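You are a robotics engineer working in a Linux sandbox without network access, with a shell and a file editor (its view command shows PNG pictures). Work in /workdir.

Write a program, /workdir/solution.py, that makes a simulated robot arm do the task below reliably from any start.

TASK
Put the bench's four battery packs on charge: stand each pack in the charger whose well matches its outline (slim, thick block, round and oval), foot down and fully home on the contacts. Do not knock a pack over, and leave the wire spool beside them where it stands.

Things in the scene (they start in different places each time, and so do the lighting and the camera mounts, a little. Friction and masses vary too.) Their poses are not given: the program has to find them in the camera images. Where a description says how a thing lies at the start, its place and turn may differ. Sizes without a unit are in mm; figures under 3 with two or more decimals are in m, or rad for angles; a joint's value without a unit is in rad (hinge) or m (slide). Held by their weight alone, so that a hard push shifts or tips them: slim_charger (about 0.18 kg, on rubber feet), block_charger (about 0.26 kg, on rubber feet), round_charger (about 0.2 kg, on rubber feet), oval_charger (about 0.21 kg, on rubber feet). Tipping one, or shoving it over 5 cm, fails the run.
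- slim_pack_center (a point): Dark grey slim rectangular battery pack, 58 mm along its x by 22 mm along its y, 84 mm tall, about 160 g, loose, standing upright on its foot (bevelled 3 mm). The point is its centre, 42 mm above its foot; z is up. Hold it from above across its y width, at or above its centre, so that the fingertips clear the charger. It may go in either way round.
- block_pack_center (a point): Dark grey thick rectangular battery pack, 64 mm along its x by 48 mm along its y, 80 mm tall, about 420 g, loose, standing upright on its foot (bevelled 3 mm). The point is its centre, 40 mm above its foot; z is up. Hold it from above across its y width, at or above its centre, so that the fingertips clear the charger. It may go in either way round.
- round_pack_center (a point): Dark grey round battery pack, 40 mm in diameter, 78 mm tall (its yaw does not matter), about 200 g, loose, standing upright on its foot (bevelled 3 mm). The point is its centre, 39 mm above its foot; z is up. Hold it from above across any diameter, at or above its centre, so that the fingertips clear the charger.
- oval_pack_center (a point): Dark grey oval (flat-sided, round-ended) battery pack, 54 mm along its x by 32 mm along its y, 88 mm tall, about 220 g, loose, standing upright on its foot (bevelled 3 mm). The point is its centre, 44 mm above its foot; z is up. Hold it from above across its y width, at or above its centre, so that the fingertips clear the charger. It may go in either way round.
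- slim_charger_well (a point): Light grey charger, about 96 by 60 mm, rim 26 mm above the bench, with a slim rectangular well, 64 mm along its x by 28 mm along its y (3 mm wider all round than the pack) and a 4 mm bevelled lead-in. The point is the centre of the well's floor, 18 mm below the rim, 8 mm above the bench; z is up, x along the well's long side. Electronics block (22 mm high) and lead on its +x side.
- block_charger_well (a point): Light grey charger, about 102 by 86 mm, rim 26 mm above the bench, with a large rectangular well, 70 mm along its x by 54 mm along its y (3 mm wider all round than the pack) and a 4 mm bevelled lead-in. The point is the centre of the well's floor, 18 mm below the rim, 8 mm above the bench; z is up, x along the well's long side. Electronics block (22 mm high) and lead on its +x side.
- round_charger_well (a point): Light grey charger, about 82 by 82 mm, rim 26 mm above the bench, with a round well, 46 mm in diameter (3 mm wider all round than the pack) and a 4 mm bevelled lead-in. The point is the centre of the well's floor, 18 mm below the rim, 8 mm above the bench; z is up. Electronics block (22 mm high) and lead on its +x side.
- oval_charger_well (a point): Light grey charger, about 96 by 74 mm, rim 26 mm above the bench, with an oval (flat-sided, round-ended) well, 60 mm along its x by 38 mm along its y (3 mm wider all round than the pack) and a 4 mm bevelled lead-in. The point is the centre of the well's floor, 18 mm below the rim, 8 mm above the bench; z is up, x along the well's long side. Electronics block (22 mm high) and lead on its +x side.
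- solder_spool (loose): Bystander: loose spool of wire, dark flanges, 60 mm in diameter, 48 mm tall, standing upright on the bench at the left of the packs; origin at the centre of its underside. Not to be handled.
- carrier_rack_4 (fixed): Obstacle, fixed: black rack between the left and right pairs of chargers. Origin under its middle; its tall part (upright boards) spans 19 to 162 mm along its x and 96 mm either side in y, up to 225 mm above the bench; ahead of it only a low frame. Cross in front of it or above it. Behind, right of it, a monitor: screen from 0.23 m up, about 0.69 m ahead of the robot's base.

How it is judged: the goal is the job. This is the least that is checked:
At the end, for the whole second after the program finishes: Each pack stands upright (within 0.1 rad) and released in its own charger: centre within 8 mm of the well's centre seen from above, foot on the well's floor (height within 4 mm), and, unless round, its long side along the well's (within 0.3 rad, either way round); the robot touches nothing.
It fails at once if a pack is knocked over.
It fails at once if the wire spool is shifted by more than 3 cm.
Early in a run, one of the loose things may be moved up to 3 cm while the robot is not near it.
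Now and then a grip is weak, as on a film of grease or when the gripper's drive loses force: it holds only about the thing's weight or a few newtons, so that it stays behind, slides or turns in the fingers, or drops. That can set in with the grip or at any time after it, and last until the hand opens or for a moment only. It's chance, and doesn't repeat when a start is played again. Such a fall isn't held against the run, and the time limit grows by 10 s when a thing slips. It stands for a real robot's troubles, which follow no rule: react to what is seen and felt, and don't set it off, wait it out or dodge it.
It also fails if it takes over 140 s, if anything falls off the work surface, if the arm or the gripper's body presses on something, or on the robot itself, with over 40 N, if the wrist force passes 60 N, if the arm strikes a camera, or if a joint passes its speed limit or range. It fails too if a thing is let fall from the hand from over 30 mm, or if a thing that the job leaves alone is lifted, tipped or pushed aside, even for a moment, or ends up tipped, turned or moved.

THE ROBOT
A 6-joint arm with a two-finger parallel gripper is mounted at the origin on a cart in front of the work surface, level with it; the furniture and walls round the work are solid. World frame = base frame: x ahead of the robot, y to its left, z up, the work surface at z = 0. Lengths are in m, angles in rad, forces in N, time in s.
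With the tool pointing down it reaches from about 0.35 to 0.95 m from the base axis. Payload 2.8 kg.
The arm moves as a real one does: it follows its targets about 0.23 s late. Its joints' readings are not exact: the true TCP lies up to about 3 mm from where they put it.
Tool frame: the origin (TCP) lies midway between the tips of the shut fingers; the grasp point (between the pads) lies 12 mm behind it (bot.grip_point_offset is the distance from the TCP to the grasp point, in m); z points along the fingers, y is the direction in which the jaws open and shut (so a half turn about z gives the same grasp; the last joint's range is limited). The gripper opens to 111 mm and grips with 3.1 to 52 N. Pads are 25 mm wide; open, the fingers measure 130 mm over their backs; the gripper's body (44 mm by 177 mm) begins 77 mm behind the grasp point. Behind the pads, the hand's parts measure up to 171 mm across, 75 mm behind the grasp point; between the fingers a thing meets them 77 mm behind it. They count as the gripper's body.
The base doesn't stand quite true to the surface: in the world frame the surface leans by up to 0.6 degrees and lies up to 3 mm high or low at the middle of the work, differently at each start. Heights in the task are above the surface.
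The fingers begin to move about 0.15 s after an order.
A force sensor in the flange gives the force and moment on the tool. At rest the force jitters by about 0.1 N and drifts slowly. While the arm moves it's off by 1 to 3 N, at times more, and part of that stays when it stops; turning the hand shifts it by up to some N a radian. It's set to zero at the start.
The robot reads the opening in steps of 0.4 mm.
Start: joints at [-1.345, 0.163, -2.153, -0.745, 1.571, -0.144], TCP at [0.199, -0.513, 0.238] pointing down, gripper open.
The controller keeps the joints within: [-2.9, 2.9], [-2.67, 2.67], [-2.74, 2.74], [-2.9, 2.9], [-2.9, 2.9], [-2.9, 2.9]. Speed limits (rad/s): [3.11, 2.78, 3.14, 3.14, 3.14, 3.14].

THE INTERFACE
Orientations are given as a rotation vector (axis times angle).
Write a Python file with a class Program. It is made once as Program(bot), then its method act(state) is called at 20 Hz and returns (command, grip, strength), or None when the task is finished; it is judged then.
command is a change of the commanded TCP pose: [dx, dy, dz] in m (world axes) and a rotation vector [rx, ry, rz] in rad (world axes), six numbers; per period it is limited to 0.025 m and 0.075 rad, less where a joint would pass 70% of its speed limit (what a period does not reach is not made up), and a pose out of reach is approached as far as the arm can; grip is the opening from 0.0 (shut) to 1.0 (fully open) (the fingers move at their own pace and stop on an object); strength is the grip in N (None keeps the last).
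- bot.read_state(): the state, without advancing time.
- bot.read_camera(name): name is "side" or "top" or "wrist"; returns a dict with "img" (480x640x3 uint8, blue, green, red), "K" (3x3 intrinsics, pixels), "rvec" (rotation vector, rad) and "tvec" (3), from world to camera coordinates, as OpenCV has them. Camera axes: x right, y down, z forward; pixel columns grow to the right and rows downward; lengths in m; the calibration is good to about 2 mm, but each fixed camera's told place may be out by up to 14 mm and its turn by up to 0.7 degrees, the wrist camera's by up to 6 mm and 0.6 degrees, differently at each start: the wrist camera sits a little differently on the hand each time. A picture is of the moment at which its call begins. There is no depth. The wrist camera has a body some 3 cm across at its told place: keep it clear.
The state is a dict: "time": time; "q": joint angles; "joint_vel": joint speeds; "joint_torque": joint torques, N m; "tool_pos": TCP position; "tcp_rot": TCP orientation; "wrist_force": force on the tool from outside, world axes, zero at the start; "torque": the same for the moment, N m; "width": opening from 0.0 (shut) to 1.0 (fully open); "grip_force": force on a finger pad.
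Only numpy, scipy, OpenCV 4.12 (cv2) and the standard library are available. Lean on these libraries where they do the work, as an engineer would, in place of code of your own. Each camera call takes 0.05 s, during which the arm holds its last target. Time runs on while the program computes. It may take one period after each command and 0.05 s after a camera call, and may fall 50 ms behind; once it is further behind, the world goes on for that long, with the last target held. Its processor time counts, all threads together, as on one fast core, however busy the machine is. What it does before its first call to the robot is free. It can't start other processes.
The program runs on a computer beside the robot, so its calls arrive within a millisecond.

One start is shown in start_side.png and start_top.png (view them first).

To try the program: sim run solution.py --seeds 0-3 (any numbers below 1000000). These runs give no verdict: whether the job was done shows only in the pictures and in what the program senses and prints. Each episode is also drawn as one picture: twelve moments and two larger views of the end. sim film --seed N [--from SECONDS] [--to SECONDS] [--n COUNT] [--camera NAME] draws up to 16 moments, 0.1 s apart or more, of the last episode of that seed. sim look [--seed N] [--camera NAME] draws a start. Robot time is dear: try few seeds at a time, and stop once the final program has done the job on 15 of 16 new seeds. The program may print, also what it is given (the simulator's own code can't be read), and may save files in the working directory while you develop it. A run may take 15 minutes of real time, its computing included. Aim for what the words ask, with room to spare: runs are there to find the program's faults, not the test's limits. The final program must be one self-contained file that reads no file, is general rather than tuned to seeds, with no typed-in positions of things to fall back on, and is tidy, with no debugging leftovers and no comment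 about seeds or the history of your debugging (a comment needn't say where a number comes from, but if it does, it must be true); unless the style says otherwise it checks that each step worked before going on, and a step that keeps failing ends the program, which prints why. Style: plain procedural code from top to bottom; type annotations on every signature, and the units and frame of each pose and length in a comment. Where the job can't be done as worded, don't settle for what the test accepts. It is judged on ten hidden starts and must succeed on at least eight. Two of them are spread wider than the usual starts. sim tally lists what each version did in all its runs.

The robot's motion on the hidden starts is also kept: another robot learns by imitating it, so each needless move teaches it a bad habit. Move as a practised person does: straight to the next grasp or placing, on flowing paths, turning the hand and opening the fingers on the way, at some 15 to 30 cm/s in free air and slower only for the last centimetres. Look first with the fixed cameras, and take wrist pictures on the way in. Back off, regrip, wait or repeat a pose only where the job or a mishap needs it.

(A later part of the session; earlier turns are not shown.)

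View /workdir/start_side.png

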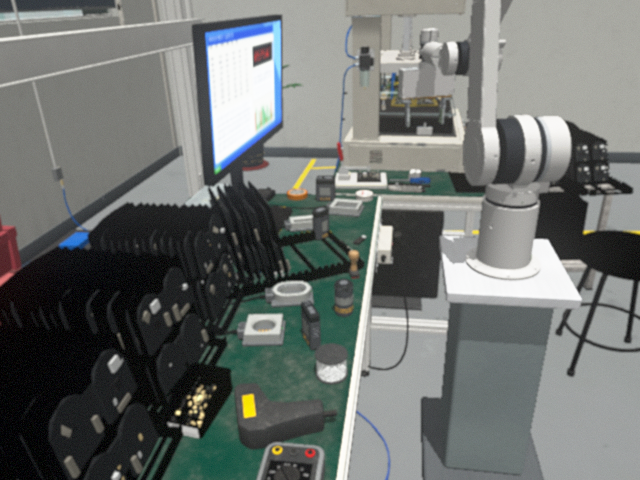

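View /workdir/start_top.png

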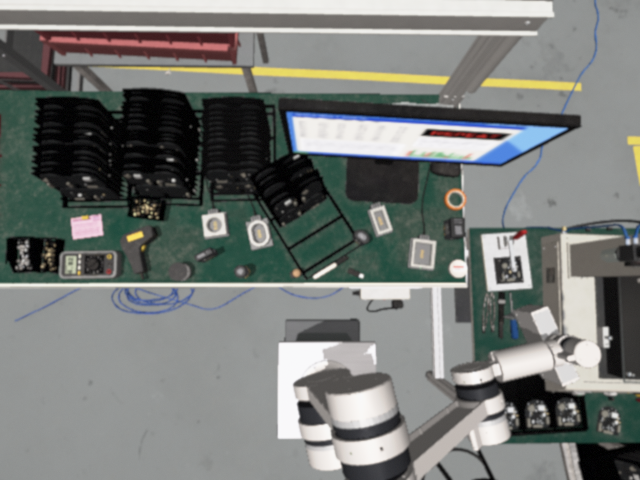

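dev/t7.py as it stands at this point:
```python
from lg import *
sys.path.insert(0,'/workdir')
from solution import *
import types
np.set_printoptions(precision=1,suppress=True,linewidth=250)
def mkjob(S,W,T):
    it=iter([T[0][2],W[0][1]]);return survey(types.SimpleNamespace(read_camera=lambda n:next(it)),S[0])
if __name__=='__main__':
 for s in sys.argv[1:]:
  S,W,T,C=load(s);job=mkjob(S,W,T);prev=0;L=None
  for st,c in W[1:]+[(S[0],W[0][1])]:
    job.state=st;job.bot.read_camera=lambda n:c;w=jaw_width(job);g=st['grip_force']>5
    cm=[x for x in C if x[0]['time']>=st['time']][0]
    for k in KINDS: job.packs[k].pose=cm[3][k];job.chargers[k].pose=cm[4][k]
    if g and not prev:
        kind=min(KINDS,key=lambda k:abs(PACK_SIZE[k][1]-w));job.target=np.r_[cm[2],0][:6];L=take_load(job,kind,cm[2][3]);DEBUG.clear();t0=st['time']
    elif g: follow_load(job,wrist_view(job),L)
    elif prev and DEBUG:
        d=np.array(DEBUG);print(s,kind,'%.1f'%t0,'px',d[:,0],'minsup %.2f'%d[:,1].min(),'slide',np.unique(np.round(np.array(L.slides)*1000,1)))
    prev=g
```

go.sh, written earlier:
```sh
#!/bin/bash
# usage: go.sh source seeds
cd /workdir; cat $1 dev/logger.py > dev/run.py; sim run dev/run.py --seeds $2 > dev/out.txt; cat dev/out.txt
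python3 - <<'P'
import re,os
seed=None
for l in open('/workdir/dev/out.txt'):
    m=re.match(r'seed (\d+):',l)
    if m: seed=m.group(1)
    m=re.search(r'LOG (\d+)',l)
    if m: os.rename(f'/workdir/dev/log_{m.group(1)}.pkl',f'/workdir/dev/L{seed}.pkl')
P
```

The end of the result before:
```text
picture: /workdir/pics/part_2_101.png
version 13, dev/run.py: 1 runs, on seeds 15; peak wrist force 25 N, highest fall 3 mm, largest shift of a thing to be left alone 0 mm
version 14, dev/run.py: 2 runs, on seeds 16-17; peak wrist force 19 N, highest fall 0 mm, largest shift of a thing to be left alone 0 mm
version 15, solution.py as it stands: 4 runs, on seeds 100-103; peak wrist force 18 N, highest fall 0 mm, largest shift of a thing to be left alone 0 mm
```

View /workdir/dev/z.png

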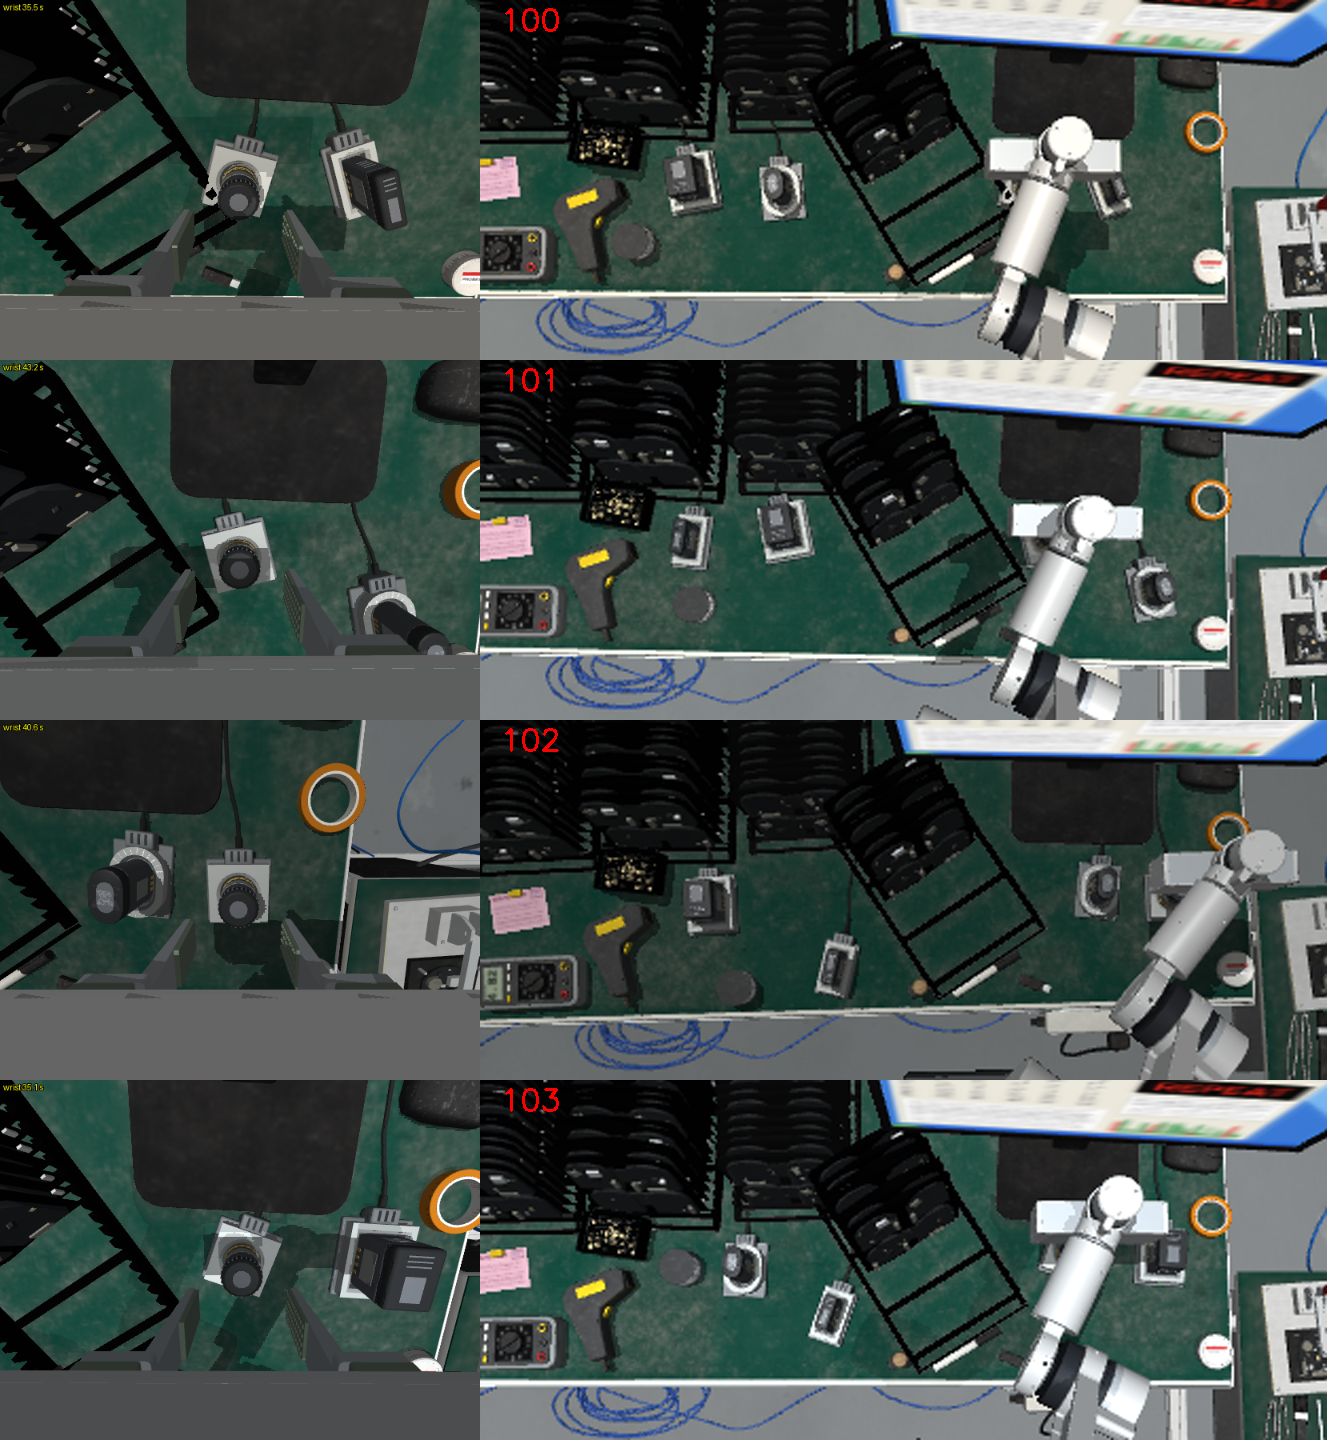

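```bash
cd /workdir && dev/go.sh dev/v_dev.py 101 | grep -v "waited 0.00\|LOG"; OMP_NUM_THREADS=1 python3 dev/t12.py 101 17 16
```

View /workdir/dev/z.png

```text
seed 101: ran (42.25 s, 0.95 s of it while the program computed)
  peaks (forces smoothed over 0.04 s; joint_speed as a share of its limit): {'wrist_N': 16.26, 'joint_speed': 0.42}
  printed:
    rack 0.4583089351654053 [0.561 0.065] 0.5640000000000014
    slim 0.0 [ 0.364 -0.3    0.044 -1.309  0.15   0.   ] [0.535 0.464 0.052 0.    0.15  0.   ] 1.5
      gripped 3.55 w22.0 f44.8 [ 0.1 -0.5  2.1] z 0.001
    slim pack: crowded, standing it on the bench for a new grip
      touch 10.65 [ 0.9  0.4 -2.2] [-4.1 -5.3  5.4] slide 0.0
      unloaded 10.75 4.7
    slim 0.0 [ 0.449  0.554  0.045 -0.081  0.3    0.   ] [ 0.537  0.471  0.052 -0.082  0.3    0.   ] 0.46
      gripped 12.00 w22.0 f45.0 [0.6 0.3 4.9] z 0.001
      touch 14.80 [ 0.7 -0.1  6.9] [-2.4 -7.4  7.5] slide 0.0
      touch 14.85 [1.6 0.4 6.6] [-6.  -7.8 14. ] slide 0.0
      touch 14.90 [2.2 0.9 6.2] [-6.2 -7.3 15.2] slide 0.0
        waited 0.20
      unloaded 15.05 5.3
      seated? [ 0.2  0.8 -1.7] 1.0 1.0
    oval 0.0 [ 0.431  0.348  0.046 -0.524  0.     0.   ] [ 0.462 -0.33   0.054  0.262  0.     0.   ] 0.92
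      gripped 18.20 w31.9 f45.0 [0.5 0.3 4.9] z 0.0013
      unloaded 23.75 -0.1
      seated? [ 0.7  0.7 -0.6] 1.0 1.0
    block 0.0 [ 0.43  -0.21   0.043 -1.309  0.3    0.   ] [0.56  0.312 0.051 0.262 0.3   0.   ] 1.36
      gripped 27.25 w47.9 f44.9 [-0.  -0.3  5. ] z 0.001
        waited 0.20
      touch 32.60 [ 0.9  0.2 -0.2] [-7.6 -4.7  4.7] slide 0.0
      unloaded 32.80 -0.4
      seated? [ 0.6  1.3 -0.3] 1.0 1.0
    round 0.0 [0.476 0.095 0.042 0.    0.15  0.   ] [ 0.551 -0.142  0.05   0.     0.15   0.   ] 0.64
      gripped 36.40 w39.1 f45.3 [0.2 0.2 5.2] z 0.0013
      touch 39.80 [ 1.  -1.1 -0.6] [-6.  -2.9 11.3] slide 0.0
      unloaded 39.95 5.1
      seated? [-0.2 -0.3 -2.3] 1.0 1.0
    All four packs are on charge.
seed 101 drawn, picture: /workdir/pics/film_47_101.png
1 run
101 4 slim [531.6 463.9] [-0.6  7.3 -0.2]
101 4 block [554.4 304.7] [-1.7  6.4  1. ]
101 4 round [ 549.1 -147.9] [-1.5  4.8  3.8]
101 4 oval [ 462.7 -336.7] [-0.2  5.7  4. ]
101 3 slim [ 362.9 -297.6] [-1.7  6.1  1. ]
101 3 block [ 428.9 -210.3] [-24.8 -12.6   1. ]
101 3 round [474.  89.] [0.3 4.  1.3]
101 3 oval [432.1 341. ] [0.7 5.6 1.3]
101 err [-1.1  5.7  1.2] body 6.0 t8.1 z0.122 cam 27.6 t36.8 z0.050
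17 4 slim [504.8 485. ] [10.  -9.2  4.8]
17 4 block [478.3 353. ] [12.1 -9.1  6.1]
17 4 round [ 528.2 -336.8] [16.1 -8.3  0.5]
17 4 oval [ 507.  -147.8] [17.4 -8.2  6.9]
17 3 slim [ 399. -310.] [17.5 -9.4  0.7]
17 3 block [ 466.7 -237.6] [16.9 -9.7  2.5]
17 3 round [462. 233.] [26.2  8.6  4.2]
17 3 oval [438. 134.] [-20.4   1.4   5.5]
17 err [16.5 -8.7  4.5] body 18.6 t32.0 z0.123 cam 34.8 t12.8 z0.054
16 4 slim [540.5 283.9] [ 8.6 41.2  4.4]
16 4 block [ 494.6 -423.3] [ 9.7 15.2  5.8]
16 4 round [504.4 422.1] [ 4.7 13.8  2. ]
16 4 oval [ 528.8 -222.9] [ 9.1 12.7  9.2]
16 3 slim [ 486. -106.] [ 9.  12.2  3.8]
16 3 block [ 413.9 -271.8] [ 9.5 13.2  6.3]
16 3 round [429. 311.] [ 7.8 13.1  3.4]
16 3 oval [456.1 218. ] [ 8.5 12.2  5.6]
16 err [ 8.8 13.1  5. ] body 43.7 t9.5 z0.130 cam 36.6 t20.2 z0.055
```

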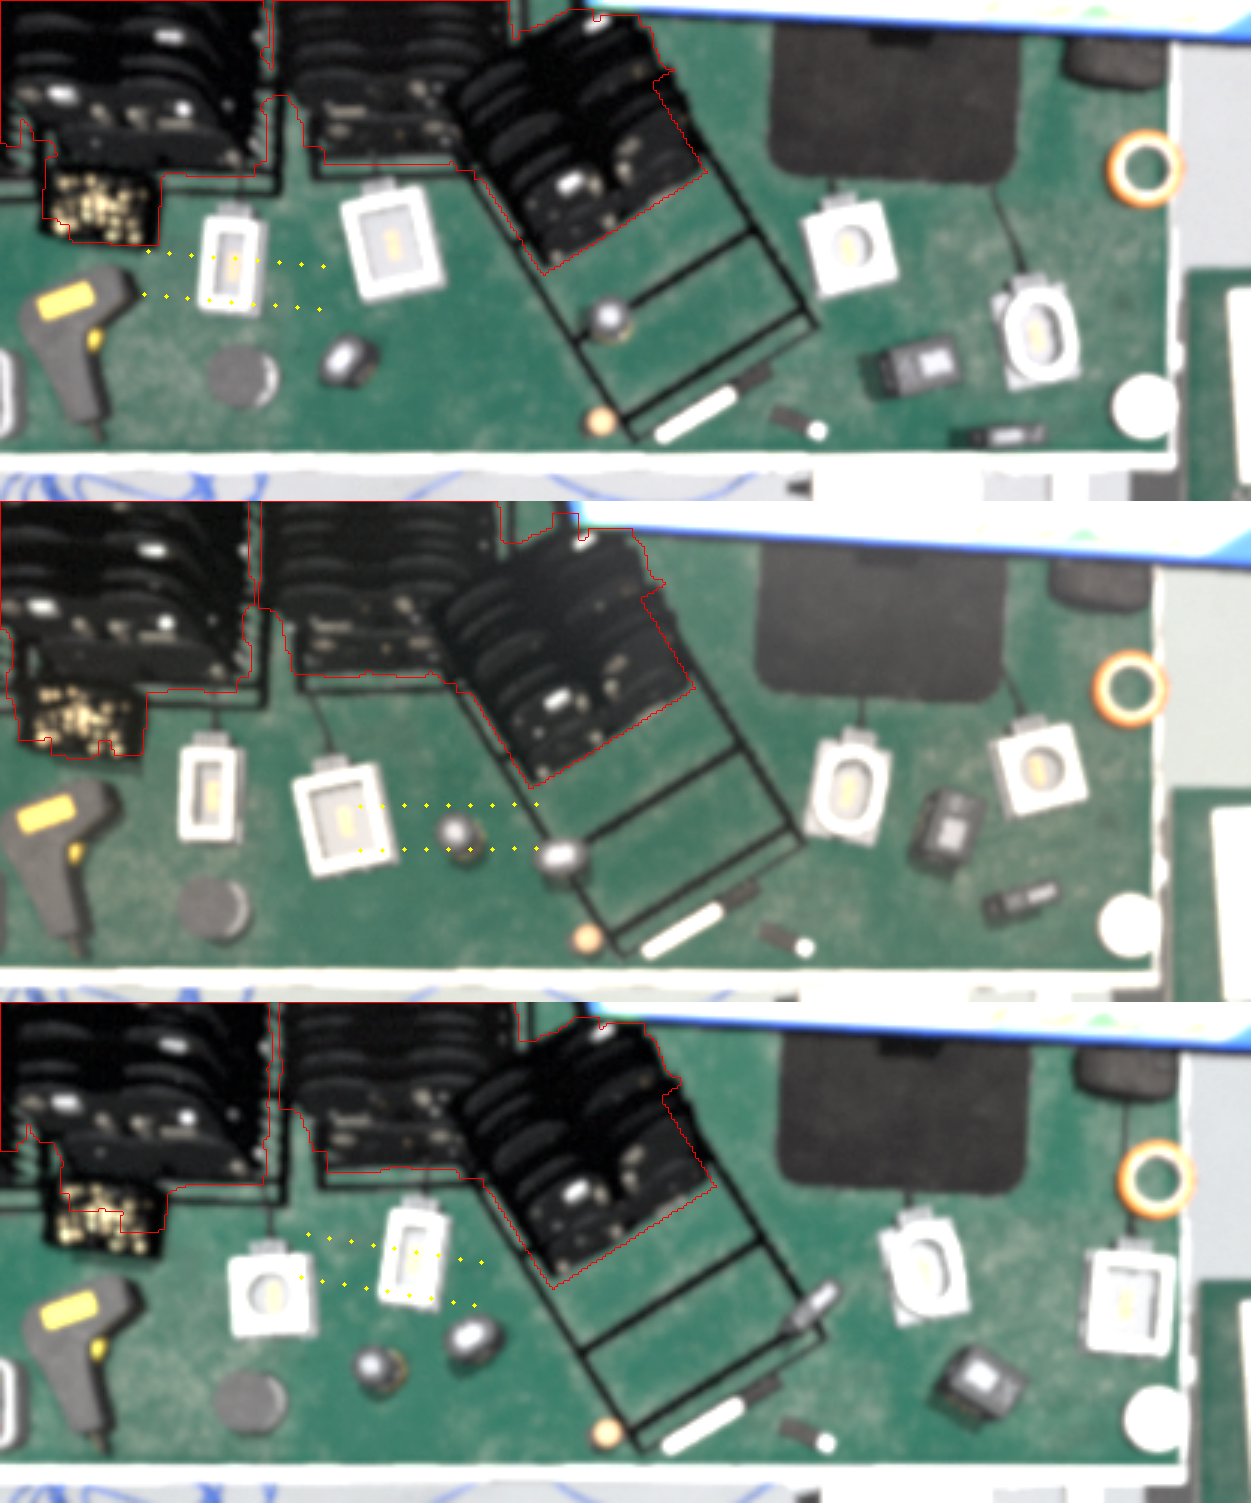

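```bash
cd /workdir && cat > dev/t20.py <<'E'
from t7 import *
np.set_printoptions(precision=3)
S,W,T,C=load(sys.argv[1])
for a,b in zip(C,C[1:]):
    if b[1] is None: continue
    d=np.diff(joint_angles(np.array([a[2],b[2]])),axis=0)[0];c=b[1][0]
    if np.abs(d).max()>.075 or np.linalg.norm(c[:3])>.023 or np.linalg.norm(c[3:])>.07: print('%.2f'%b[0]['time'],d,c,'%.4f'%np.linalg.norm(c[:3]),b[0]['joint_vel'].round(1))
for c in C:
    if np.abs(c[0]['joint_vel']).max()<.01 and np.linalg.norm(c[0]['tool_pos']-c[2][:3])<.007: print('rest %.2f'%c[0]['time'],((c[0]['tool_pos']-c[2][:3])*1000).round(1))
E
python3 dev/t20.py 101 | awk '!/^rest/ || NR%3==0' | head -120
```

```text
1.30 [ 0.035 -0.009 -0.048 -0.051  0.044] [ 0.014  0.018 -0.006 -0.011 -0.004 -0.009] 0.0238 [ 0.   0.  -0.1 -0.1  0.   0.1]
1.50 [ 0.041 -0.002 -0.044 -0.054  0.05 ] [ 0.015  0.019 -0.006 -0.012 -0.004 -0.009] 0.0245 [ 0.3 -0.1 -0.4 -0.4  0.   0.3]
1.70 [ 0.046  0.008 -0.037 -0.056  0.055] [ 0.015  0.019 -0.006 -0.012 -0.004 -0.009] 0.0245 [ 0.4 -0.  -0.5 -0.6 -0.   0.5]
1.90 [ 0.039  0.009 -0.025 -0.04   0.09 ] [ 0.01   0.015 -0.005 -0.009 -0.003 -0.05 ] 0.0189 [ 0.5  0.  -0.4 -0.6 -0.   0.6]
2.00 [ 0.042  0.012 -0.022 -0.04   0.09 ] [ 0.01   0.016 -0.005 -0.009 -0.002 -0.048] 0.0194 [ 0.5  0.  -0.4 -0.5 -0.   0.5]
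2.10 [ 0.053  0.029 -0.021 -0.055  0.09 ] [ 0.013  0.018 -0.008 -0.012 -0.002 -0.037] 0.0234 [ 0.5  0.1 -0.3 -0.6 -0.1  0.9]
2.30 [ 0.02   0.07  -0.014 -0.087  0.036] [ 0.004  0.006 -0.016 -0.007 -0.001 -0.016] 0.0175 [ 0.6  0.2 -0.3 -0.6 -0.2  1.1]
2.50 [ 0.001  0.086 -0.004 -0.091 -0.001] [ 0.     0.    -0.019 -0.     0.     0.002] 0.0188 [ 0.4  0.6 -0.2 -0.9 -0.1  0.6]
2.60 [ 0.     0.087  0.    -0.086 -0.001] [ 0.     0.    -0.019  0.    -0.     0.001] 0.0188 [ 0.2  0.8 -0.1 -0.9 -0.1  0.3]
3.75 [ 0.    -0.09  -0.007  0.083  0.   ] [0.   0.   0.02 0.   0.   0.  ] 0.0199 [-0.  0.  0. -0. -0.  0.]
3.95 [ 0.001 -0.086  0.003  0.089  0.   ] [ 0.     0.001  0.019 -0.    -0.     0.001] 0.0188 [ 0.  -0.6 -0.   0.6  0.   0. ]
4.05 [ 0.003 -0.085  0.005  0.09  -0.005] [ 0.     0.002  0.019 -0.    -0.     0.008] 0.0189 [-0.  -0.9 -0.   0.7 -0.   0. ]
4.35 [ 0.046 -0.024 -0.023  0.002  0.004] [ 0.005  0.023  0.002 -0.    -0.     0.043] 0.0239 [ 0.1 -0.8 -0.   0.8  0.  -0.1]
4.55 [ 0.052 -0.017 -0.017  0.001  0.011] [ 0.005  0.024  0.001 -0.    -0.     0.041] 0.0240 [ 0.4 -0.4 -0.2  0.2 -0.  -0. ]
4.75 [ 0.056 -0.014 -0.01   0.006  0.015] [ 0.004  0.024  0.001 -0.    -0.     0.041] 0.0240 [ 0.5 -0.2 -0.2  0.1 -0.   0.1]
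4.95 [ 0.059 -0.011 -0.003  0.01   0.018] [ 0.004  0.024  0.001 -0.    -0.     0.041] 0.0240 [ 0.6 -0.2 -0.1  0.1 -0.   0.1]
5.15 [ 0.06  -0.006  0.004  0.012  0.019] [ 0.004  0.024  0.001 -0.    -0.     0.041] 0.0240 [ 0.6 -0.1 -0.1  0.1 -0.   0.2]
5.35 [ 0.06  -0.001  0.011  0.014  0.019] [ 0.004  0.024  0.001 -0.    -0.     0.041] 0.0240 [ 0.6 -0.1  0.   0.1 -0.   0.2]
5.55 [0.058 0.005 0.018 0.015 0.017] [ 0.004  0.024  0.001 -0.    -0.     0.041] 0.0240 [ 0.6 -0.   0.1  0.1 -0.   0.2]
5.75 [0.055 0.01  0.023 0.015 0.014] [ 0.004  0.024  0.001 -0.    -0.     0.041] 0.0240 [ 0.6 -0.   0.2  0.2 -0.   0.2]
5.95 [0.051 0.014 0.028 0.015 0.01 ] [ 0.003  0.024  0.001 -0.    -0.     0.041] 0.0240 [ 0.6  0.1  0.2  0.2 -0.   0.2]
6.15 [0.045 0.02  0.037 0.017 0.003] [ 0.005  0.023  0.001 -0.    -0.     0.042] 0.0240 [ 0.5  0.1  0.3  0.2 -0.   0.1]
6.35 [ 0.037  0.026  0.046  0.019 -0.004] [ 0.007  0.023  0.001 -0.    -0.     0.041] 0.0240 [ 0.5  0.2  0.3  0.2 -0.   0.1]
6.55 [ 0.033  0.027  0.049  0.021 -0.008] [ 0.007  0.023  0.001 -0.    -0.     0.041] 0.0240 [ 0.4  0.2  0.4  0.2 -0.  -0. ]
6.75 [ 0.03   0.029  0.052  0.022 -0.012] [ 0.007  0.023  0.001 -0.    -0.     0.041] 0.0240 [ 0.4  0.3  0.5  0.2  0.  -0.1]
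6.95 [0.029 0.03  0.061 0.036 0.041] [ 0.006  0.024  0.001 -0.    -0.    -0.011] 0.0245 [ 0.3  0.3  0.5  0.2 -0.  -0.1]
7.15 [ 0.024  0.033  0.061  0.027 -0.007] [ 0.007  0.024  0.001 -0.    -0.     0.031] 0.0245 [ 0.3  0.3  0.6  0.3 -0.   0.1]
7.75 [-0.003  0.048 -0.012 -0.061 -0.01 ] [ 0.    -0.003 -0.024  0.051 -0.004  0.007] 0.0245 [ 0.1  0.4  0.1 -0.2  0.  -0.3]
8.15 [ 0.    -0.053 -0.     0.053  0.   ] [0.    0.    0.025 0.    0.    0.   ] 0.0245 [-0.   0.4 -0.1 -0.6  0.1 -0.1]
8.55 [ 0.003 -0.049  0.008  0.057  0.003] [-0.002  0.001  0.024 -0.009  0.001  0.   ] 0.0245 [-0.  -0.3 -0.   0.3  0.  -0. ]
8.95 [ 0.035  0.011 -0.001 -0.009  0.035] [-0.017  0.017 -0.006 -0.01   0.001 -0.   ] 0.0245 [ 0.1 -0.3  0.   0.3 -0.1  0.1]
9.15 [ 0.031  0.032  0.014 -0.014  0.031] [-0.012  0.018 -0.012 -0.01   0.001 -0.   ] 0.0245 [ 0.3  0.   0.   0.1 -0.1  0.3]
9.55 [ 0.     0.052 -0.001 -0.053  0.   ] [-0.     0.    -0.024  0.     0.     0.   ] 0.0245 [ 0.2  0.4  0.1 -0.2 -0.1  0.1]
12.40 [-0.001 -0.054 -0.001  0.053 -0.001] [ 0.    -0.001  0.024  0.     0.    -0.   ] 0.0245 [ 0.  -0.3 -0.1  0.3 -0.   0. ]
12.80 [-0.035 -0.023 -0.017 -0.001 -0.034] [ 0.013 -0.019  0.008  0.     0.    -0.001] 0.0245 [-0.1 -0.5 -0.1  0.3  0.  -0.1]
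13.40 [-0.001  0.053 -0.003 -0.056  0.   ] [ 0.    -0.    -0.024  0.     0.    -0.001] 0.0245 [-0.2  0.2  0.1 -0.2  0.  -0.1]
15.75 [-0.001 -0.058  0.007  0.074  0.013] [-0.    -0.     0.024  0.001  0.009 -0.014] 0.0245 [ 0.  -0.3 -0.   0.3 -0.  -0. ]
15.95 [-0.007 -0.053  0.007  0.089  0.04 ] [-0.005 -0.005  0.017  0.005  0.032 -0.047] 0.0185 [-0.  -0.5  0.   0.7  0.   0.1]
16.75 [-0.011  0.009 -0.025 -0.024  0.06 ] [-0.005 -0.007 -0.01   0.008  0.015 -0.071] 0.0134 [-0.2 -0.3 -0.6 -0.   0.2  0.3]
16.85 [-0.009  0.02  -0.022 -0.035  0.06 ] [-0.004 -0.005 -0.012  0.008  0.012 -0.069] 0.0137 [-0.2 -0.3 -0.5 -0.1  0.2  0.2]
16.95 [-0.002  0.068 -0.014 -0.081  0.021] [-0.    -0.001 -0.024  0.001  0.001 -0.022] 0.0245 [-0.2 -0.1 -0.4 -0.3  0.2  0.6]
18.60 [-0.002 -0.07   0.009  0.08  -0.004] [ 0.    -0.001  0.024 -0.    -0.     0.002] 0.0245 [ 0.  -0.4 -0.   0.5 -0.  -0. ]
19.00 [-0.043 -0.025 -0.036 -0.011 -0.076] [ 0.001 -0.024  0.001 -0.    -0.     0.033] 0.0245 [-0.1 -0.5  0.   0.5  0.  -0.3]
19.20 [-0.047 -0.02  -0.031 -0.012 -0.078] [ 0.001 -0.024  0.    -0.    -0.     0.032] 0.0245 [-0.3 -0.3 -0.3  0.1  0.  -0.6]
19.40 [-0.05  -0.017 -0.026 -0.009 -0.082] [ 0.001 -0.024  0.    -0.    -0.     0.032] 0.0245 [-0.4 -0.2 -0.3  0.  -0.  -0.8]
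19.60 [-0.053 -0.013 -0.018 -0.006 -0.085] [ 0.001 -0.024  0.    -0.    -0.     0.032] 0.0245 [-0.5 -0.2 -0.3 -0.1 -0.  -0.9]
19.80 [-0.055 -0.008 -0.011 -0.003 -0.087] [ 0.001 -0.024  0.    -0.    -0.     0.032] 0.0245 [-0.5 -0.1 -0.2 -0.1 -0.  -0.9]
20.00 [-0.055 -0.003 -0.004 -0.001 -0.087] [ 0.001 -0.024  0.    -0.    -0.     0.032] 0.0245 [-0.6 -0.1 -0.2 -0.1  0.  -0.9]
20.20 [-0.054  0.002  0.003  0.001 -0.086] [ 0.001 -0.024  0.    -0.    -0.     0.032] 0.0245 [-0.6 -0.1 -0.1 -0.  -0.  -0.9]
20.40 [-0.052  0.007  0.01   0.003 -0.084] [ 0.001 -0.024  0.    -0.    -0.     0.032] 0.0245 [-0.6  0.  -0.  -0.  -0.  -0.9]
20.60 [-0.049  0.012  0.017  0.005 -0.081] [ 0.001 -0.024  0.    -0.    -0.     0.032] 0.0245 [-0.5 -0.   0.  -0.  -0.  -0.9]
20.80 [-0.045  0.016  0.023  0.008 -0.077] [ 0.001 -0.024  0.     0.    -0.     0.032] 0.0245 [-0.5  0.1  0.1 -0.  -0.  -0.9]
21.00 [-0.041  0.017  0.031  0.014 -0.043] [ 0.001 -0.024  0.001  0.    -0.     0.002] 0.0245 [-0.5  0.1  0.2  0.  -0.  -0.8]
21.20 [-0.037  0.02   0.035  0.015 -0.063] [ 0.001 -0.024  0.001  0.    -0.     0.026] 0.0245 [-0.4  0.2  0.3  0.1  0.  -0.7]
21.40 [-0.033  0.031  0.037  0.007 -0.064] [ 0.001 -0.024 -0.003  0.    -0.     0.032] 0.0244 [-0.4  0.2  0.3  0.1 -0.  -0.7]
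24.65 [-0.001 -0.017 -0.018 -0.012  0.07 ] [-0.002  0.004  0.005  0.001 -0.014 -0.072] 0.0067 [ 0.  -0.6 -0.   0.6 -0.   0.3]
24.75 [-0.001 -0.014 -0.02  -0.019  0.071] [-0.002  0.004  0.004 -0.    -0.014 -0.072] 0.0062 [-0.  -0.5 -0.   0.3  0.1  0.4]
24.85 [ 0.001 -0.008 -0.026 -0.033  0.073] [-0.003  0.005  0.002 -0.002 -0.014 -0.072] 0.0060 [-0.  -0.3 -0.1  0.1  0.1  0.8]
24.95 [ 0.003 -0.006 -0.027 -0.036  0.074] [-0.003  0.005  0.001 -0.003 -0.014 -0.072] 0.0062 [-0.  -0.2 -0.2 -0.   0.1  0.8]
25.05 [ 0.005 -0.002 -0.028 -0.042  0.076] [-0.003  0.006  0.    -0.005 -0.013 -0.072] 0.0065 [-0.  -0.2 -0.3 -0.3  0.1  1. ]
25.15 [ 0.006 -0.001 -0.028 -0.044  0.078] [-0.003  0.006  0.    -0.006 -0.013 -0.072] 0.0066 [ 0.  -0.1 -0.3 -0.4  0.   0.9]
25.25 [ 0.008  0.002 -0.027 -0.046  0.08 ] [-0.003  0.006 -0.    -0.007 -0.012 -0.072] 0.0068 [ 0.  -0.1 -0.4 -0.5 -0.   1.1]
25.35 [ 0.01   0.004 -0.026 -0.046  0.081] [-0.003  0.006 -0.    -0.008 -0.011 -0.072] 0.0068 [ 0.1 -0.  -0.4 -0.5  0.   1. ]
25.45 [ 0.012  0.007 -0.024 -0.045  0.084] [-0.003  0.006 -0.    -0.009 -0.01  -0.072] 0.0066 [ 0.1 -0.  -0.4 -0.6 -0.1  1.1]
25.55 [ 0.014  0.009 -0.022 -0.043  0.085] [-0.003  0.006 -0.001 -0.01  -0.01  -0.072] 0.0065 [ 0.1  0.  -0.4 -0.6 -0.1  1. ]
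25.65 [ 0.015  0.013 -0.019 -0.04   0.087] [-0.003  0.005 -0.002 -0.011 -0.008 -0.072] 0.0060 [ 0.1 -0.  -0.3 -0.6 -0.2  1.2]
25.75 [ 0.016  0.016 -0.017 -0.039  0.088] [-0.003  0.005 -0.002 -0.012 -0.007 -0.072] 0.0059 [ 0.2  0.1 -0.3 -0.5 -0.2  1.1]
25.85 [ 0.016  0.027 -0.012 -0.041  0.088] [-0.002  0.004 -0.005 -0.012 -0.006 -0.072] 0.0066 [ 0.2  0.1 -0.3 -0.6 -0.3  1.2]
25.95 [ 0.016  0.035 -0.009 -0.043  0.086] [-0.002  0.003 -0.007 -0.013 -0.005 -0.07 ] 0.0077 [ 0.2  0.2 -0.2 -0.5 -0.3  1. ]
26.05 [ 0.009  0.089 -0.004 -0.09   0.049] [-0.001  0.002 -0.018 -0.007 -0.002 -0.04 ] 0.0180 [ 0.2  0.3 -0.2 -0.5 -0.3  1.2]
26.25 [-0.     0.091  0.012 -0.079  0.001] [ 0.    -0.    -0.019  0.     0.    -0.001] 0.0191 [ 0.2  0.7 -0.1 -0.9 -0.2  0.8]
27.45 [ 0.    -0.09  -0.016  0.074  0.   ] [-0.    0.    0.02  0.    0.    0.  ] 0.0199 [-0.  0. -0. -0.  0. -0.]
27.65 [ 0.001 -0.09  -0.005  0.085  0.   ] [ 0.     0.     0.018 -0.    -0.     0.001] 0.0182 [-0.  -0.6 -0.1  0.6  0.   0. ]
27.75 [ 0.002 -0.09  -0.002  0.087 -0.006] [ 0.     0.001  0.018 -0.    -0.     0.008] 0.0183 [-0.  -0.9 -0.1  0.7  0.  -0. ]
30.85 [-0.001  0.068  0.005 -0.063 -0.   ] [ 0.    -0.    -0.024  0.    -0.    -0.   ] 0.0241 [-0.   0.5  0.1 -0.5  0.2 -0.5]
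33.50 [ 0.    -0.07  -0.002  0.069  0.002] [-0.    -0.     0.024 -0.     0.001 -0.002] 0.0245 [ 0.  -0.4 -0.1  0.3 -0.  -0. ]
33.70 [ 0.    -0.072 -0.005  0.078  0.016] [-0.005 -0.003  0.022 -0.002  0.01  -0.016] 0.0228 [-0.  -0.6 -0.   0.7 -0.   0. ]
34.10 [-0.02  -0.039 -0.061 -0.013 -0.006] [-0.017 -0.018  0.    -0.001  0.009 -0.014] 0.0245 [-0.1 -0.5 -0.3  0.3  0.   0.1]
34.30 [-0.027 -0.04  -0.056 -0.008 -0.014] [-0.016 -0.019  0.    -0.001  0.009 -0.014] 0.0245 [-0.2 -0.4 -0.5  0.  -0.   0. ]
34.50 [-0.048 -0.033 -0.035  0.006 -0.033] [-0.007 -0.024 -0.    -0.001  0.01  -0.015] 0.0245 [-0.3 -0.4 -0.6 -0.1  0.  -0.1]
34.70 [-0.057 -0.007  0.005  0.022 -0.042] [ 0.007 -0.024 -0.    -0.001  0.01  -0.015] 0.0245 [-0.4 -0.4 -0.5 -0.   0.1 -0.3]
35.10 [-0.001  0.088 -0.006 -0.085  0.011] [ 0.002 -0.001 -0.022 -0.     0.008 -0.012] 0.0224 [-0.3  0.1  0.   0.   0.  -0.2]
35.30 [-0.     0.087 -0.003 -0.091  0.   ] [ 0.   -0.   -0.02 -0.    0.   -0.  ] 0.0201 [-0.1  0.7  0.  -0.7  0.  -0. ]
35.40 [-0.     0.082  0.001 -0.081 -0.   ] [ 0.    -0.    -0.019 -0.     0.    -0.   ] 0.0188 [-0.   0.9 -0.  -0.8  0.   0.1]
35.50 [ 0.     0.078  0.008 -0.07   0.   ] [ 0.     0.    -0.018  0.     0.     0.   ] 0.0183 [-0.  1.  0. -1.  0.  0.]
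36.60 [ 0.    -0.086 -0.009  0.077  0.   ] [0.   0.   0.02 0.   0.   0.  ] 0.0200 [ 0. -0. -0.  0.  0. -0.]
36.80 [-0.    -0.087  0.002  0.089 -0.   ] [ 0.   -0.    0.02  0.   -0.    0.  ] 0.0200 [-0.  -0.5 -0.   0.6 -0.   0. ]
36.90 [-0.    -0.081  0.007  0.088 -0.   ] [ 0.    -0.     0.019 -0.    -0.     0.   ] 0.0189 [-0.  -0.9 -0.   0.7  0.   0. ]
37.00 [-0.005 -0.076  0.014  0.09  -0.005] [ 0.001 -0.002  0.019 -0.    -0.     0.   ] 0.0189 [-0. -1.  0.  1.  0. -0.]
37.40 [-0.05   0.019  0.011 -0.007 -0.05 ] [ 0.007 -0.023 -0.003 -0.    -0.     0.   ] 0.0245 [-0.2 -0.5  0.1  0.6  0.  -0.2]
37.60 [-0.046  0.023  0.018 -0.003 -0.046] [ 0.007 -0.023 -0.003 -0.    -0.     0.   ] 0.0245 [-0.4  0.   0.1  0.1  0.1 -0.4]
37.80 [-0.042  0.024  0.025  0.002 -0.042] [ 0.007 -0.023 -0.003  0.    -0.     0.   ] 0.0245 [-0.5  0.2  0.2 -0.   0.1 -0.5]
38.00 [-0.037  0.032  0.029 -0.001 -0.037] [ 0.007 -0.023 -0.006 -0.    -0.     0.   ] 0.0245 [-0.5  0.3  0.2 -0.   0.1 -0.5]
rest 10.75 [ 1.   0.8 -2. ]
rest 12.10 [ 0.7  0.4 -1.1]
rest 23.60 [ 0.1 -0.1  4.2]
rest 23.75 [ 0.1 -0.2 -2. ]
rest 27.40 [ 0.3 -0.4 -7. ]
rest 36.55 [ 0.8 -0.  -6.8]
```

```bash
cd /workdir && python3 - <<'E'
import sys;sys.path.insert(0,'dev')
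from t7 import *
np.set_printoptions(precision=1)
S,W,T,C=load(101)
cum=hand_matrix(C[0][2]);
for a,b in zip(C,C[1:]):
    if b[1] is None: break
    cum=nudge(cum,b[1][0]);t=b[0]['time']
    if 6.8<t<12.1: print('%.2f'%t,b[2]*1000,b[0]['tool_pos']*1000,(b[1][0]*1000),np.abs(difference(cum,hand_matrix(b[2]))).max().round(5),b[0]['wrist_force'])
E
```

```text
6.85 [ 489.9  336.6  193.9 -338.1  151.2    0. ] [472.6 270.4 195.5] [ 3.4 11.5  0.5 -0.  -0.  20.6] 0.0 [-3.1 -1.9  0.6]
6.90 [ 493.3  348.1  194.4 -317.5  151.2    0. ] [475.6 281.1 195.7] [ 3.4 11.5  0.5 -0.  -0.  20.6] 0.0 [-2.8 -3.6 -2.3]
6.95 [ 499.6  371.8  195.4 -328.7  151.2    0. ] [478.9 292.3 196.2] [  6.3  23.7   0.9  -0.   -0.  -11.2] 0.0 [-2.8 -4.3 -1.8]
7.05 [ 502.9  383.4  195.9 -317.8  151.3    0. ] [486.5 316.2 197.8] [ 3.3 11.7  0.5 -0.  -0.  10.9] 0.0 [-1.4 -1.8 -1.7]
7.10 [ 506.2  395.1  196.4 -304.1  151.3    0. ] [489.5 326.9 197.9] [ 3.3 11.6  0.5 -0.  -0.  13.7] 0.0 [-2.8 -4.8 -2.8]
7.15 [ 512.8  418.6  196.9 -272.9  151.3    0. ] [492.6 338.3 198.3] [ 6.7 23.5  0.5 -0.  -0.  31.2] 0.0 [-4.2 -5.4 -2.7]
7.25 [ 516.3  430.1  197.  -254.2  151.3    0. ] [499.7 363.1 199.9] [ 3.5 11.5  0.1 -0.  -0.  18.7] 0.0 [-2.4 -2.7 -1. ]
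7.30 [ 519.9  441.5  196.6 -233.7  151.4    0. ] [502.4 374.1 200. ] [ 3.7 11.3 -0.5 -0.  -0.  20.5] 0.0 [-4.5 -2.7 -1.9]
7.35 [ 527.2  460.3  190.4 -187.3  151.4    0. ] [505.5 385.6 200.5] [ 7.3 18.8 -6.2 -0.  -0.  46.3] 0.0 [-6.  -3.1 -1.9]
7.45 [ 529.2  464.7  185.5 -170.2  151.4    0. ] [512.9 410.1 201.8] [ 2.   4.4 -4.9 -0.  -0.  17.1] 0.0 [-4.  -2.  -3.3]
7.50 [ 530.7  467.7  179.1 -153.3  151.4    0. ] [516.  420.8 201.4] [ 1.5  3.  -6.3 -0.  -0.  16.9] 0.0 [-3.6 -3.3 -3.3]
7.55 [ 532.5  470.5  162.5 -117.3  151.5    0. ] [519.4 431.1 200.7] [  1.8   2.8 -16.6  -0.   -0.   36. ] 0.0 [-4.  -3.7 -1.1]
7.65 [ 532.9  471.   151.7 -100.9  151.5    0. ] [526.  449.  195.6] [  0.4   0.5 -10.8  -0.   -0.   16.4] 0.0 [-3.2 -3.9 -1.4]
7.70 [533.  471.3 139.1 -88.4 151.5   0. ] [527.4 454.9 190.2] [  0.2   0.2 -12.6  -0.   -0.   12.5] 0.0 [-3.5 -1.6 -0.2]
7.75 [533.1 468.6 114.7 -81.3 151.5  51. ] [528.2 458.9 183.3] [  0.   -2.6 -24.4  50.9  -4.3   7.1] 0.0 [-3.2 -3.2 -2.7]
7.85 [533.1 468.  104.2 -80.7 151.5  63.3] [531.1 465.1 167.8] [  0.   -0.6 -10.5  12.3  -1.    0.6] 0.0 [-3.3 -2.7 -2.5]
7.90 [533.1 467.7  95.5 -80.6 151.5  69.4] [531.9 467.  158.9] [ 0.  -0.3 -8.7  6.  -0.5  0.1] 0.0 [-3.4 -5.6 -3.4]
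7.95 [533.3 467.2  82.5 -80.8 151.5  77.4] [533.9 470.9 152.1] [  0.2  -0.4 -13.1   8.   -0.6  -0.2] 0.0 [-5.1 -3.7 -1.1]
8.05 [533.3 467.2  81.2 -80.9 151.5  78.8] [533.6 475.1 132.4] [ 0.  -0.1 -1.3  1.3 -0.1 -0. ] 0.0 [-3.8 -2.4 -2.8]
8.10 [533.3 467.1  80.2 -80.9 151.5  79.6] [532.7 474.8 121.5] [ 0.  -0.  -1.   0.9 -0.1 -0. ] 0.0 [-4.1 -3.2 -3.9]
8.15 [533.3 467.1 104.7 -80.9 151.5  79.6] [532.4 474.4 112.4] [ 0.   0.  24.5  0.   0.   0. ] 0.0 [-3.6 -3.9 -2.1]
8.25 [533.3 467.1 106.7 -80.9 151.5  79.6] [532.1 473.5  98.3] [-0.  0.  2.  0.  0.  0.] 0.0 [-1.9 -3.9 -3.5]
8.30 [533.3 467.1 110.7 -80.9 151.5  79.6] [531.6 472.9  93.9] [-0.  0.  4.  0.  0.  0.] 0.0 [-2.6 -4.  -3.6]
8.35 [533.3 467.1 126.7 -80.9 151.5  79.4] [531.  471.7  92.6] [-0.   0.  16.  -0.2  0.   0. ] 0.0 [-2.1 -3.2 -3.3]
8.45 [533.3 467.1 136.7 -80.9 151.5  78.3] [532.6 470.6 100.7] [-0.   0.  10.  -1.1  0.1  0. ] 0.0 [-1.9 -3.7 -2.9]
8.50 [533.1 467.2 148.6 -80.9 151.5  75.9] [533.3 470.1 106.6] [-0.2  0.  12.  -2.4  0.2 -0. ] 0.0 [-2.4 -3.7 -2.3]
8.55 [530.9 467.9 173.  -80.9 151.5  66.7] [533.5 469.3 113. ] [-2.2  0.7 24.4 -9.2  0.7  0. ] 0.0 [-2.8 -4.8 -2.9]
8.65 [527.8 469.  182.9 -80.9 151.5  61.6] [533.3 468.3 129. ] [-3.   1.2  9.8 -5.1  0.4 -0. ] 0.0 [-3.3 -4.  -3.1]
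8.70 [523.9 470.7 188.2 -80.9 151.5  57.7] [532.7 467.9 137.4] [-3.9  1.7  5.4 -3.9  0.3 -0. ] 0.0 [-1.5 -3.3 -1.7]
8.75 [513.6 476.1 192.9 -80.9 151.5  50.5] [531.1 466.7 145.2] [-10.4   5.3   4.7  -7.2   0.6  -0. ] 0.0 [-3.1 -4.6 -3. ]
8.85 [506.8 480.3 193.  -80.9 151.5  46.6] [530.2 464.9 165.9] [-6.7  4.2  0.1 -3.8  0.3  0. ] 0.0 [-2.3 -4.2 -3. ]
8.90 [498.9 486.1 191.7 -80.9 151.5  42.2] [529.7 465.3 176.3] [-7.9  5.8 -1.3 -4.4  0.4 -0. ] 0.0 [-3.7 -3.8 -3. ]
8.95 [482.  502.7 185.5 -80.9 151.5  32.4] [527.1 466.5 184. ] [-16.9  16.6  -6.2  -9.8   0.8  -0. ] 0.0 [-2.2 -5.1 -1.4]
9.05 [473.4 513.1 181.2 -80.9 151.5  26.8] [517.6 472.4 192.8] [-8.6 10.5 -4.3 -5.5  0.4  0. ] 0.0 [-3.  -4.3 -1.2]
9.10 [466.2 522.9 176.7 -80.9 151.5  21.7] [511.8 476.8 194.4] [-7.1  9.8 -4.5 -5.1  0.4  0. ] 0.0 [-2.2 -4.  -0.7]
9.15 [454.2 540.5 164.6 -80.9 151.5  11.2] [504.5 482.7 193.7] [-12.   17.6 -12.2 -10.5   0.8  -0. ] 0.0 [-1.1 -3.7 -3.1]
9.25 [450.4 546.3 157.1 -80.9 151.5   6.9] [488.  499.3 192.4] [-3.8  5.8 -7.5 -4.3  0.3 -0. ] 0.0 [-2.3 -4.7 -2.1]
9.30 [448.3 549.6 149.3 -80.9 151.5   3.9] [480.9 507.6 191. ] [-2.1  3.3 -7.8 -2.9  0.2 -0. ] 0.0 [-3.7 -4.9 -2.6]
9.35 [446.2 552.9 130.2 -80.9 151.5   0.4] [474.3 516.1 188.2] [ -2.    3.3 -19.1  -3.5   0.3   0. ] 0.0 [-2.9 -3.1 -3.4]
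9.45 [445.9 553.5 118.4 -80.9 151.5   0. ] [461.8 532.2 176.4] [ -0.3   0.6 -11.8  -0.4   0.   -0. ] 0.0 [-4.2 -3.7 -1.9]
9.50 [445.8 553.7 105.5 -80.9 151.5   0. ] [456.6 537.6 167.9] [ -0.1   0.2 -13.    0.    0.    0. ] 0.0 [-3.1 -2.7 -1.4]
9.55 [445.7 553.8  81.  -80.9 151.5   0. ] [452.6 541.8 158.5] [ -0.    0.1 -24.5   0.    0.    0. ] 0.0 [-3.6 -3.5 -1.2]
9.65 [445.7 553.8  71.  -80.9 151.5   0. ] [448.4 547.9 138.4] [-0.   0.  -9.9  0.   0.   0. ] 0.0 [-4.  -4.4 -2. ]
9.70 [445.7 553.8  64.5 -80.9 151.5   0. ] [447.  549.3 127.7] [-0.   0.  -6.5  0.   0.   0. ] 0.0 [-2.4 -3.1 -1.3]
9.75 [445.7 553.8  54.6 -80.9 151.5   0. ] [446.6 550.8 117.3] [ -0.   0. -10.   0.   0.   0.] 0.0 [-2.3 -3.2 -1.4]
9.85 [445.7 553.8  52.1 -80.9 151.5   0. ] [445.8 551.8  94.3] [-0.   0.  -2.5  0.   0.   0. ] 0.0 [-4.9 -4.4  0.5]
9.90 [445.7 553.8  50.6 -80.9 151.5   0. ] [445.1 551.5  83.8] [-0.   0.  -1.5  0.   0.   0. ] 0.0 [-2.7 -4.4 -0.9]
9.95 [445.7 553.8  47.6 -80.9 151.5   0. ] [444.7 551.3  75.2] [-0.  0. -3.  0.  0.  0.] 0.0 [-2.2 -4.7 -2.1]
10.05 [445.7 553.8  46.3 -80.9 151.5   0. ] [444.5 551.4  63.2] [ 0.   0.  -1.2  0.   0.   0. ] 0.0 [-3.9 -4.4 -2.2]
10.10 [445.7 553.8  45.1 -80.9 151.5   0. ] [444.9 552.   59.8] [ 0.   0.  -1.2  0.   0.   0. ] 0.0 [-2.3 -4.6 -2.2]
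10.15 [445.7 553.8  43.8 -80.9 151.5   0. ] [445.4 552.6  57.7] [ 0.   0.  -1.2  0.   0.   0. ] 0.0 [-3.3 -3.5 -1.9]
10.20 [445.7 553.8  42.6 -80.9 151.5   0. ] [445.8 553.2  56. ] [ 0.   0.  -1.2  0.   0.   0. ] 0.0 [-2.8 -5.1 -2.1]
10.25 [445.7 553.8  41.3 -80.9 151.5   0. ] [446.  553.5  54.5] [ 0.   0.  -1.2  0.   0.   0. ] 0.0 [-2.1 -4.  -2.7]
10.30 [445.7 553.8  40.1 -80.9 151.5   0. ] [446.1 553.8  53. ] [ 0.   0.  -1.2  0.   0.   0. ] 0.0 [-2.8 -3.7 -1.8]
10.35 [445.7 553.8  39.1 -80.9 151.5   0. ] [446.1 553.9  51.4] [ 0.  0. -1.  0.  0.  0.] 0.0 [-2.7 -3.8 -1.9]
10.40 [445.7 553.8  39.1 -80.9 151.5   0. ] [446.1 554.   49.8] [0. 0. 0. 0. 0. 0.] 0.0 [-3.  -4.7 -1.5]
10.45 [445.7 553.8  39.1 -80.9 151.5   0. ] [446.1 553.9  48.2] [0. 0. 0. 0. 0. 0.] 0.0 [-2.9 -5.4 -1. ]
10.50 [445.7 553.8  39.1 -80.9 151.5   0. ] [446.  553.9  46.7] [0. 0. 0. 0. 0. 0.] 0.0 [-3.  -4.3 -1.9]
10.55 [445.7 553.8  39.1 -80.9 151.5   0. ] [445.9 553.8  45.3] [0. 0. 0. 0. 0. 0.] 0.0 [-3.4 -4.  -2.6]
10.60 [445.7 553.8  39.1 -80.9 151.5   0. ] [446.3 554.2  45. ] [0. 0. 0. 0. 0. 0.] 0.0 [-3.1 -4.4  2.6]
10.65 [445.7 553.8  47.  -80.9 151.5   0. ] [446.6 554.5  45. ] [0.  0.  7.9 0.  0.  0. ] 0.0 [-4.1 -5.3  5.4]
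10.70 [445.7 553.8  47.  -80.9 151.5   0. ] [446.7 554.6  45. ] [0. 0. 0. 0. 0. 0.] 0.0 [-4.1 -5.1  4.7]
10.75 [445.7 553.8  47.  -80.9 151.5   0. ] [446.7 554.6  45. ] [0. 0. 0. 0. 0. 0.] 0.0 [-3.  -4.1  2.8]
10.80 [445.7 553.8  47.  -80.9 151.5   0. ] [446.8 554.6  45. ] [0. 0. 0. 0. 0. 0.] 0.0 [-3.2 -4.1  2.9]
10.85 [445.7 553.8  47.  -80.9 151.5   0. ] [446.7 554.6  45. ] [0. 0. 0. 0. 0. 0.] 0.0 [-2.6 -3.6 -1.5]
10.90 [445.7 553.8  47.  -80.9 151.5   0. ] [446.6 554.4  45.2] [0. 0. 0. 0. 0. 0.] 0.0 [-2.6 -3.9 -3.7]
10.95 [445.7 553.8  47.  -80.9 151.5   0. ] [446.5 554.3  46. ] [0. 0. 0. 0. 0. 0.] 0.0 [-2.6 -3.7 -1.7]
11.00 [445.7 553.8  47.  -80.9 151.5   0. ] [446.6 554.5  47.4] [0. 0. 0. 0. 0. 0.] 0.0 [-2.8 -4.5 -1.5]
11.05 [445.9 553.8  46.9 -80.9 159.8   0. ] [446.9 554.7  49. ] [ 0.2  0.  -0.1 -0.7 -8.2  0. ] 0.0 [-3.5 -4.2 -1.8]
11.10 [446.3 553.9  46.6 -80.9 176.3   0. ] [447.1 554.9  50.3] [  0.4   0.   -0.2  -1.3 -16.4  -0. ] 0.0 [-2.3 -5.  -0.8]
11.15 [446.9 553.9  46.3 -80.9 201.    0. ] [447.2 555.1  51.3] [  0.6   0.1  -0.3  -2.  -24.7  -0. ] 0.0 [-2.8 -4.9 -1.1]
11.20 [447.6 554.   45.9 -80.9 230.9   0. ] [447.5 555.1  51.7] [  0.7   0.1  -0.4  -2.4 -29.8  -0. ] 0.0 [-3.7 -4.2 -0.6]
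11.25 [448.1 554.1  45.7 -80.9 252.6   0. ] [447.7 554.6  51.8] [  0.5   0.1  -0.3  -1.7 -21.6  -0. ] 0.0 [-3.8 -4.6 -2.2]
11.30 [448.5 554.1  45.4 -80.9 270.1   0. ] [448.3 554.8  53.5] [  0.4   0.   -0.2  -1.4 -17.5  -0. ] 0.0 [-4.5 -5.  -1.9]
11.35 [448.9 554.1  45.3 -80.9 283.5   0. ] [449.4 555.6  56. ] [  0.3   0.   -0.2  -1.1 -13.4  -0. ] 0.0 [-4.  -4.6  0.3]
11.40 [449.1 554.2  45.1 -80.9 292.8   0. ] [450.  556.2  57.3] [ 0.2  0.  -0.1 -0.7 -9.2 -0. ] 0.0 [-2.8 -4.4  0.8]
11.45 [449.2 554.2  45.  -80.9 300.    0. ] [450.2 556.4  57.1] [ 0.2  0.  -0.1 -0.6 -7.2  0. ] 0.0 [-2.8 -4.1  0.6]
11.50 [449.2 554.2  45.  -80.9 300.    0. ] [450.2 556.4  56.1] [0. 0. 0. 0. 0. 0.] 0.0 [-3.7 -3.7 -0.6]
11.55 [449.2 554.2  45.  -80.9 300.    0. ] [450.1 556.3  55. ] [0. 0. 0. 0. 0. 0.] 0.0 [-3.2 -5.3 -1.4]
11.60 [449.2 554.2  45.  -80.9 300.    0. ] [450.  556.2  54.1] [0. 0. 0. 0. 0. 0.] 0.0 [-2.9 -4.5 -1.4]
11.65 [449.2 554.2  45.  -80.9 300.    0. ] [450.  556.1  53.3] [0. 0. 0. 0. 0. 0.] 0.0 [-3.8 -4.4 -0.7]
11.70 [449.2 554.2  45.  -80.9 300.    0. ] [449.8 555.8  52.4] [0. 0. 0. 0. 0. 0.] 0.0 [-3.7 -4.9 -1.7]
11.75 [449.2 554.2  45.  -80.9 300.    0. ] [449.7 555.4  51.5] [0. 0. 0. 0. 0. 0.] 0.0 [-4.1 -4.7 -0.3]
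11.80 [449.2 554.2  45.  -80.9 300.    0. ] [449.7 555.1  50.9] [0. 0. 0. 0. 0. 0.] 0.0 [-3.2 -4.1 -0.2]
11.85 [449.2 554.2  45.  -80.9 300.    0. ] [449.8 554.9  50.5] [0. 0. 0. 0. 0. 0.] 0.0 [-3.3 -3.9 -1. ]
11.90 [449.2 554.2  45.  -80.9 300.    0. ] [449.8 554.7  50.2] [0. 0. 0. 0. 0. 0.] 0.0 [-3.  -4.  -0.5]
11.95 [449.2 554.2  45.  -80.9 300.    0. ] [449.8 554.6  50. ] [0. 0. 0. 0. 0. 0.] 0.0 [-2.9 -3.8 -0.3]
12.00 [449.2 554.2  47.  -80.9 300.    0. ] [449.9 554.5  49.9] [-0. -0.  2.  0.  0.  0.] 0.0 [-2.4 -3.6  0. ]
```

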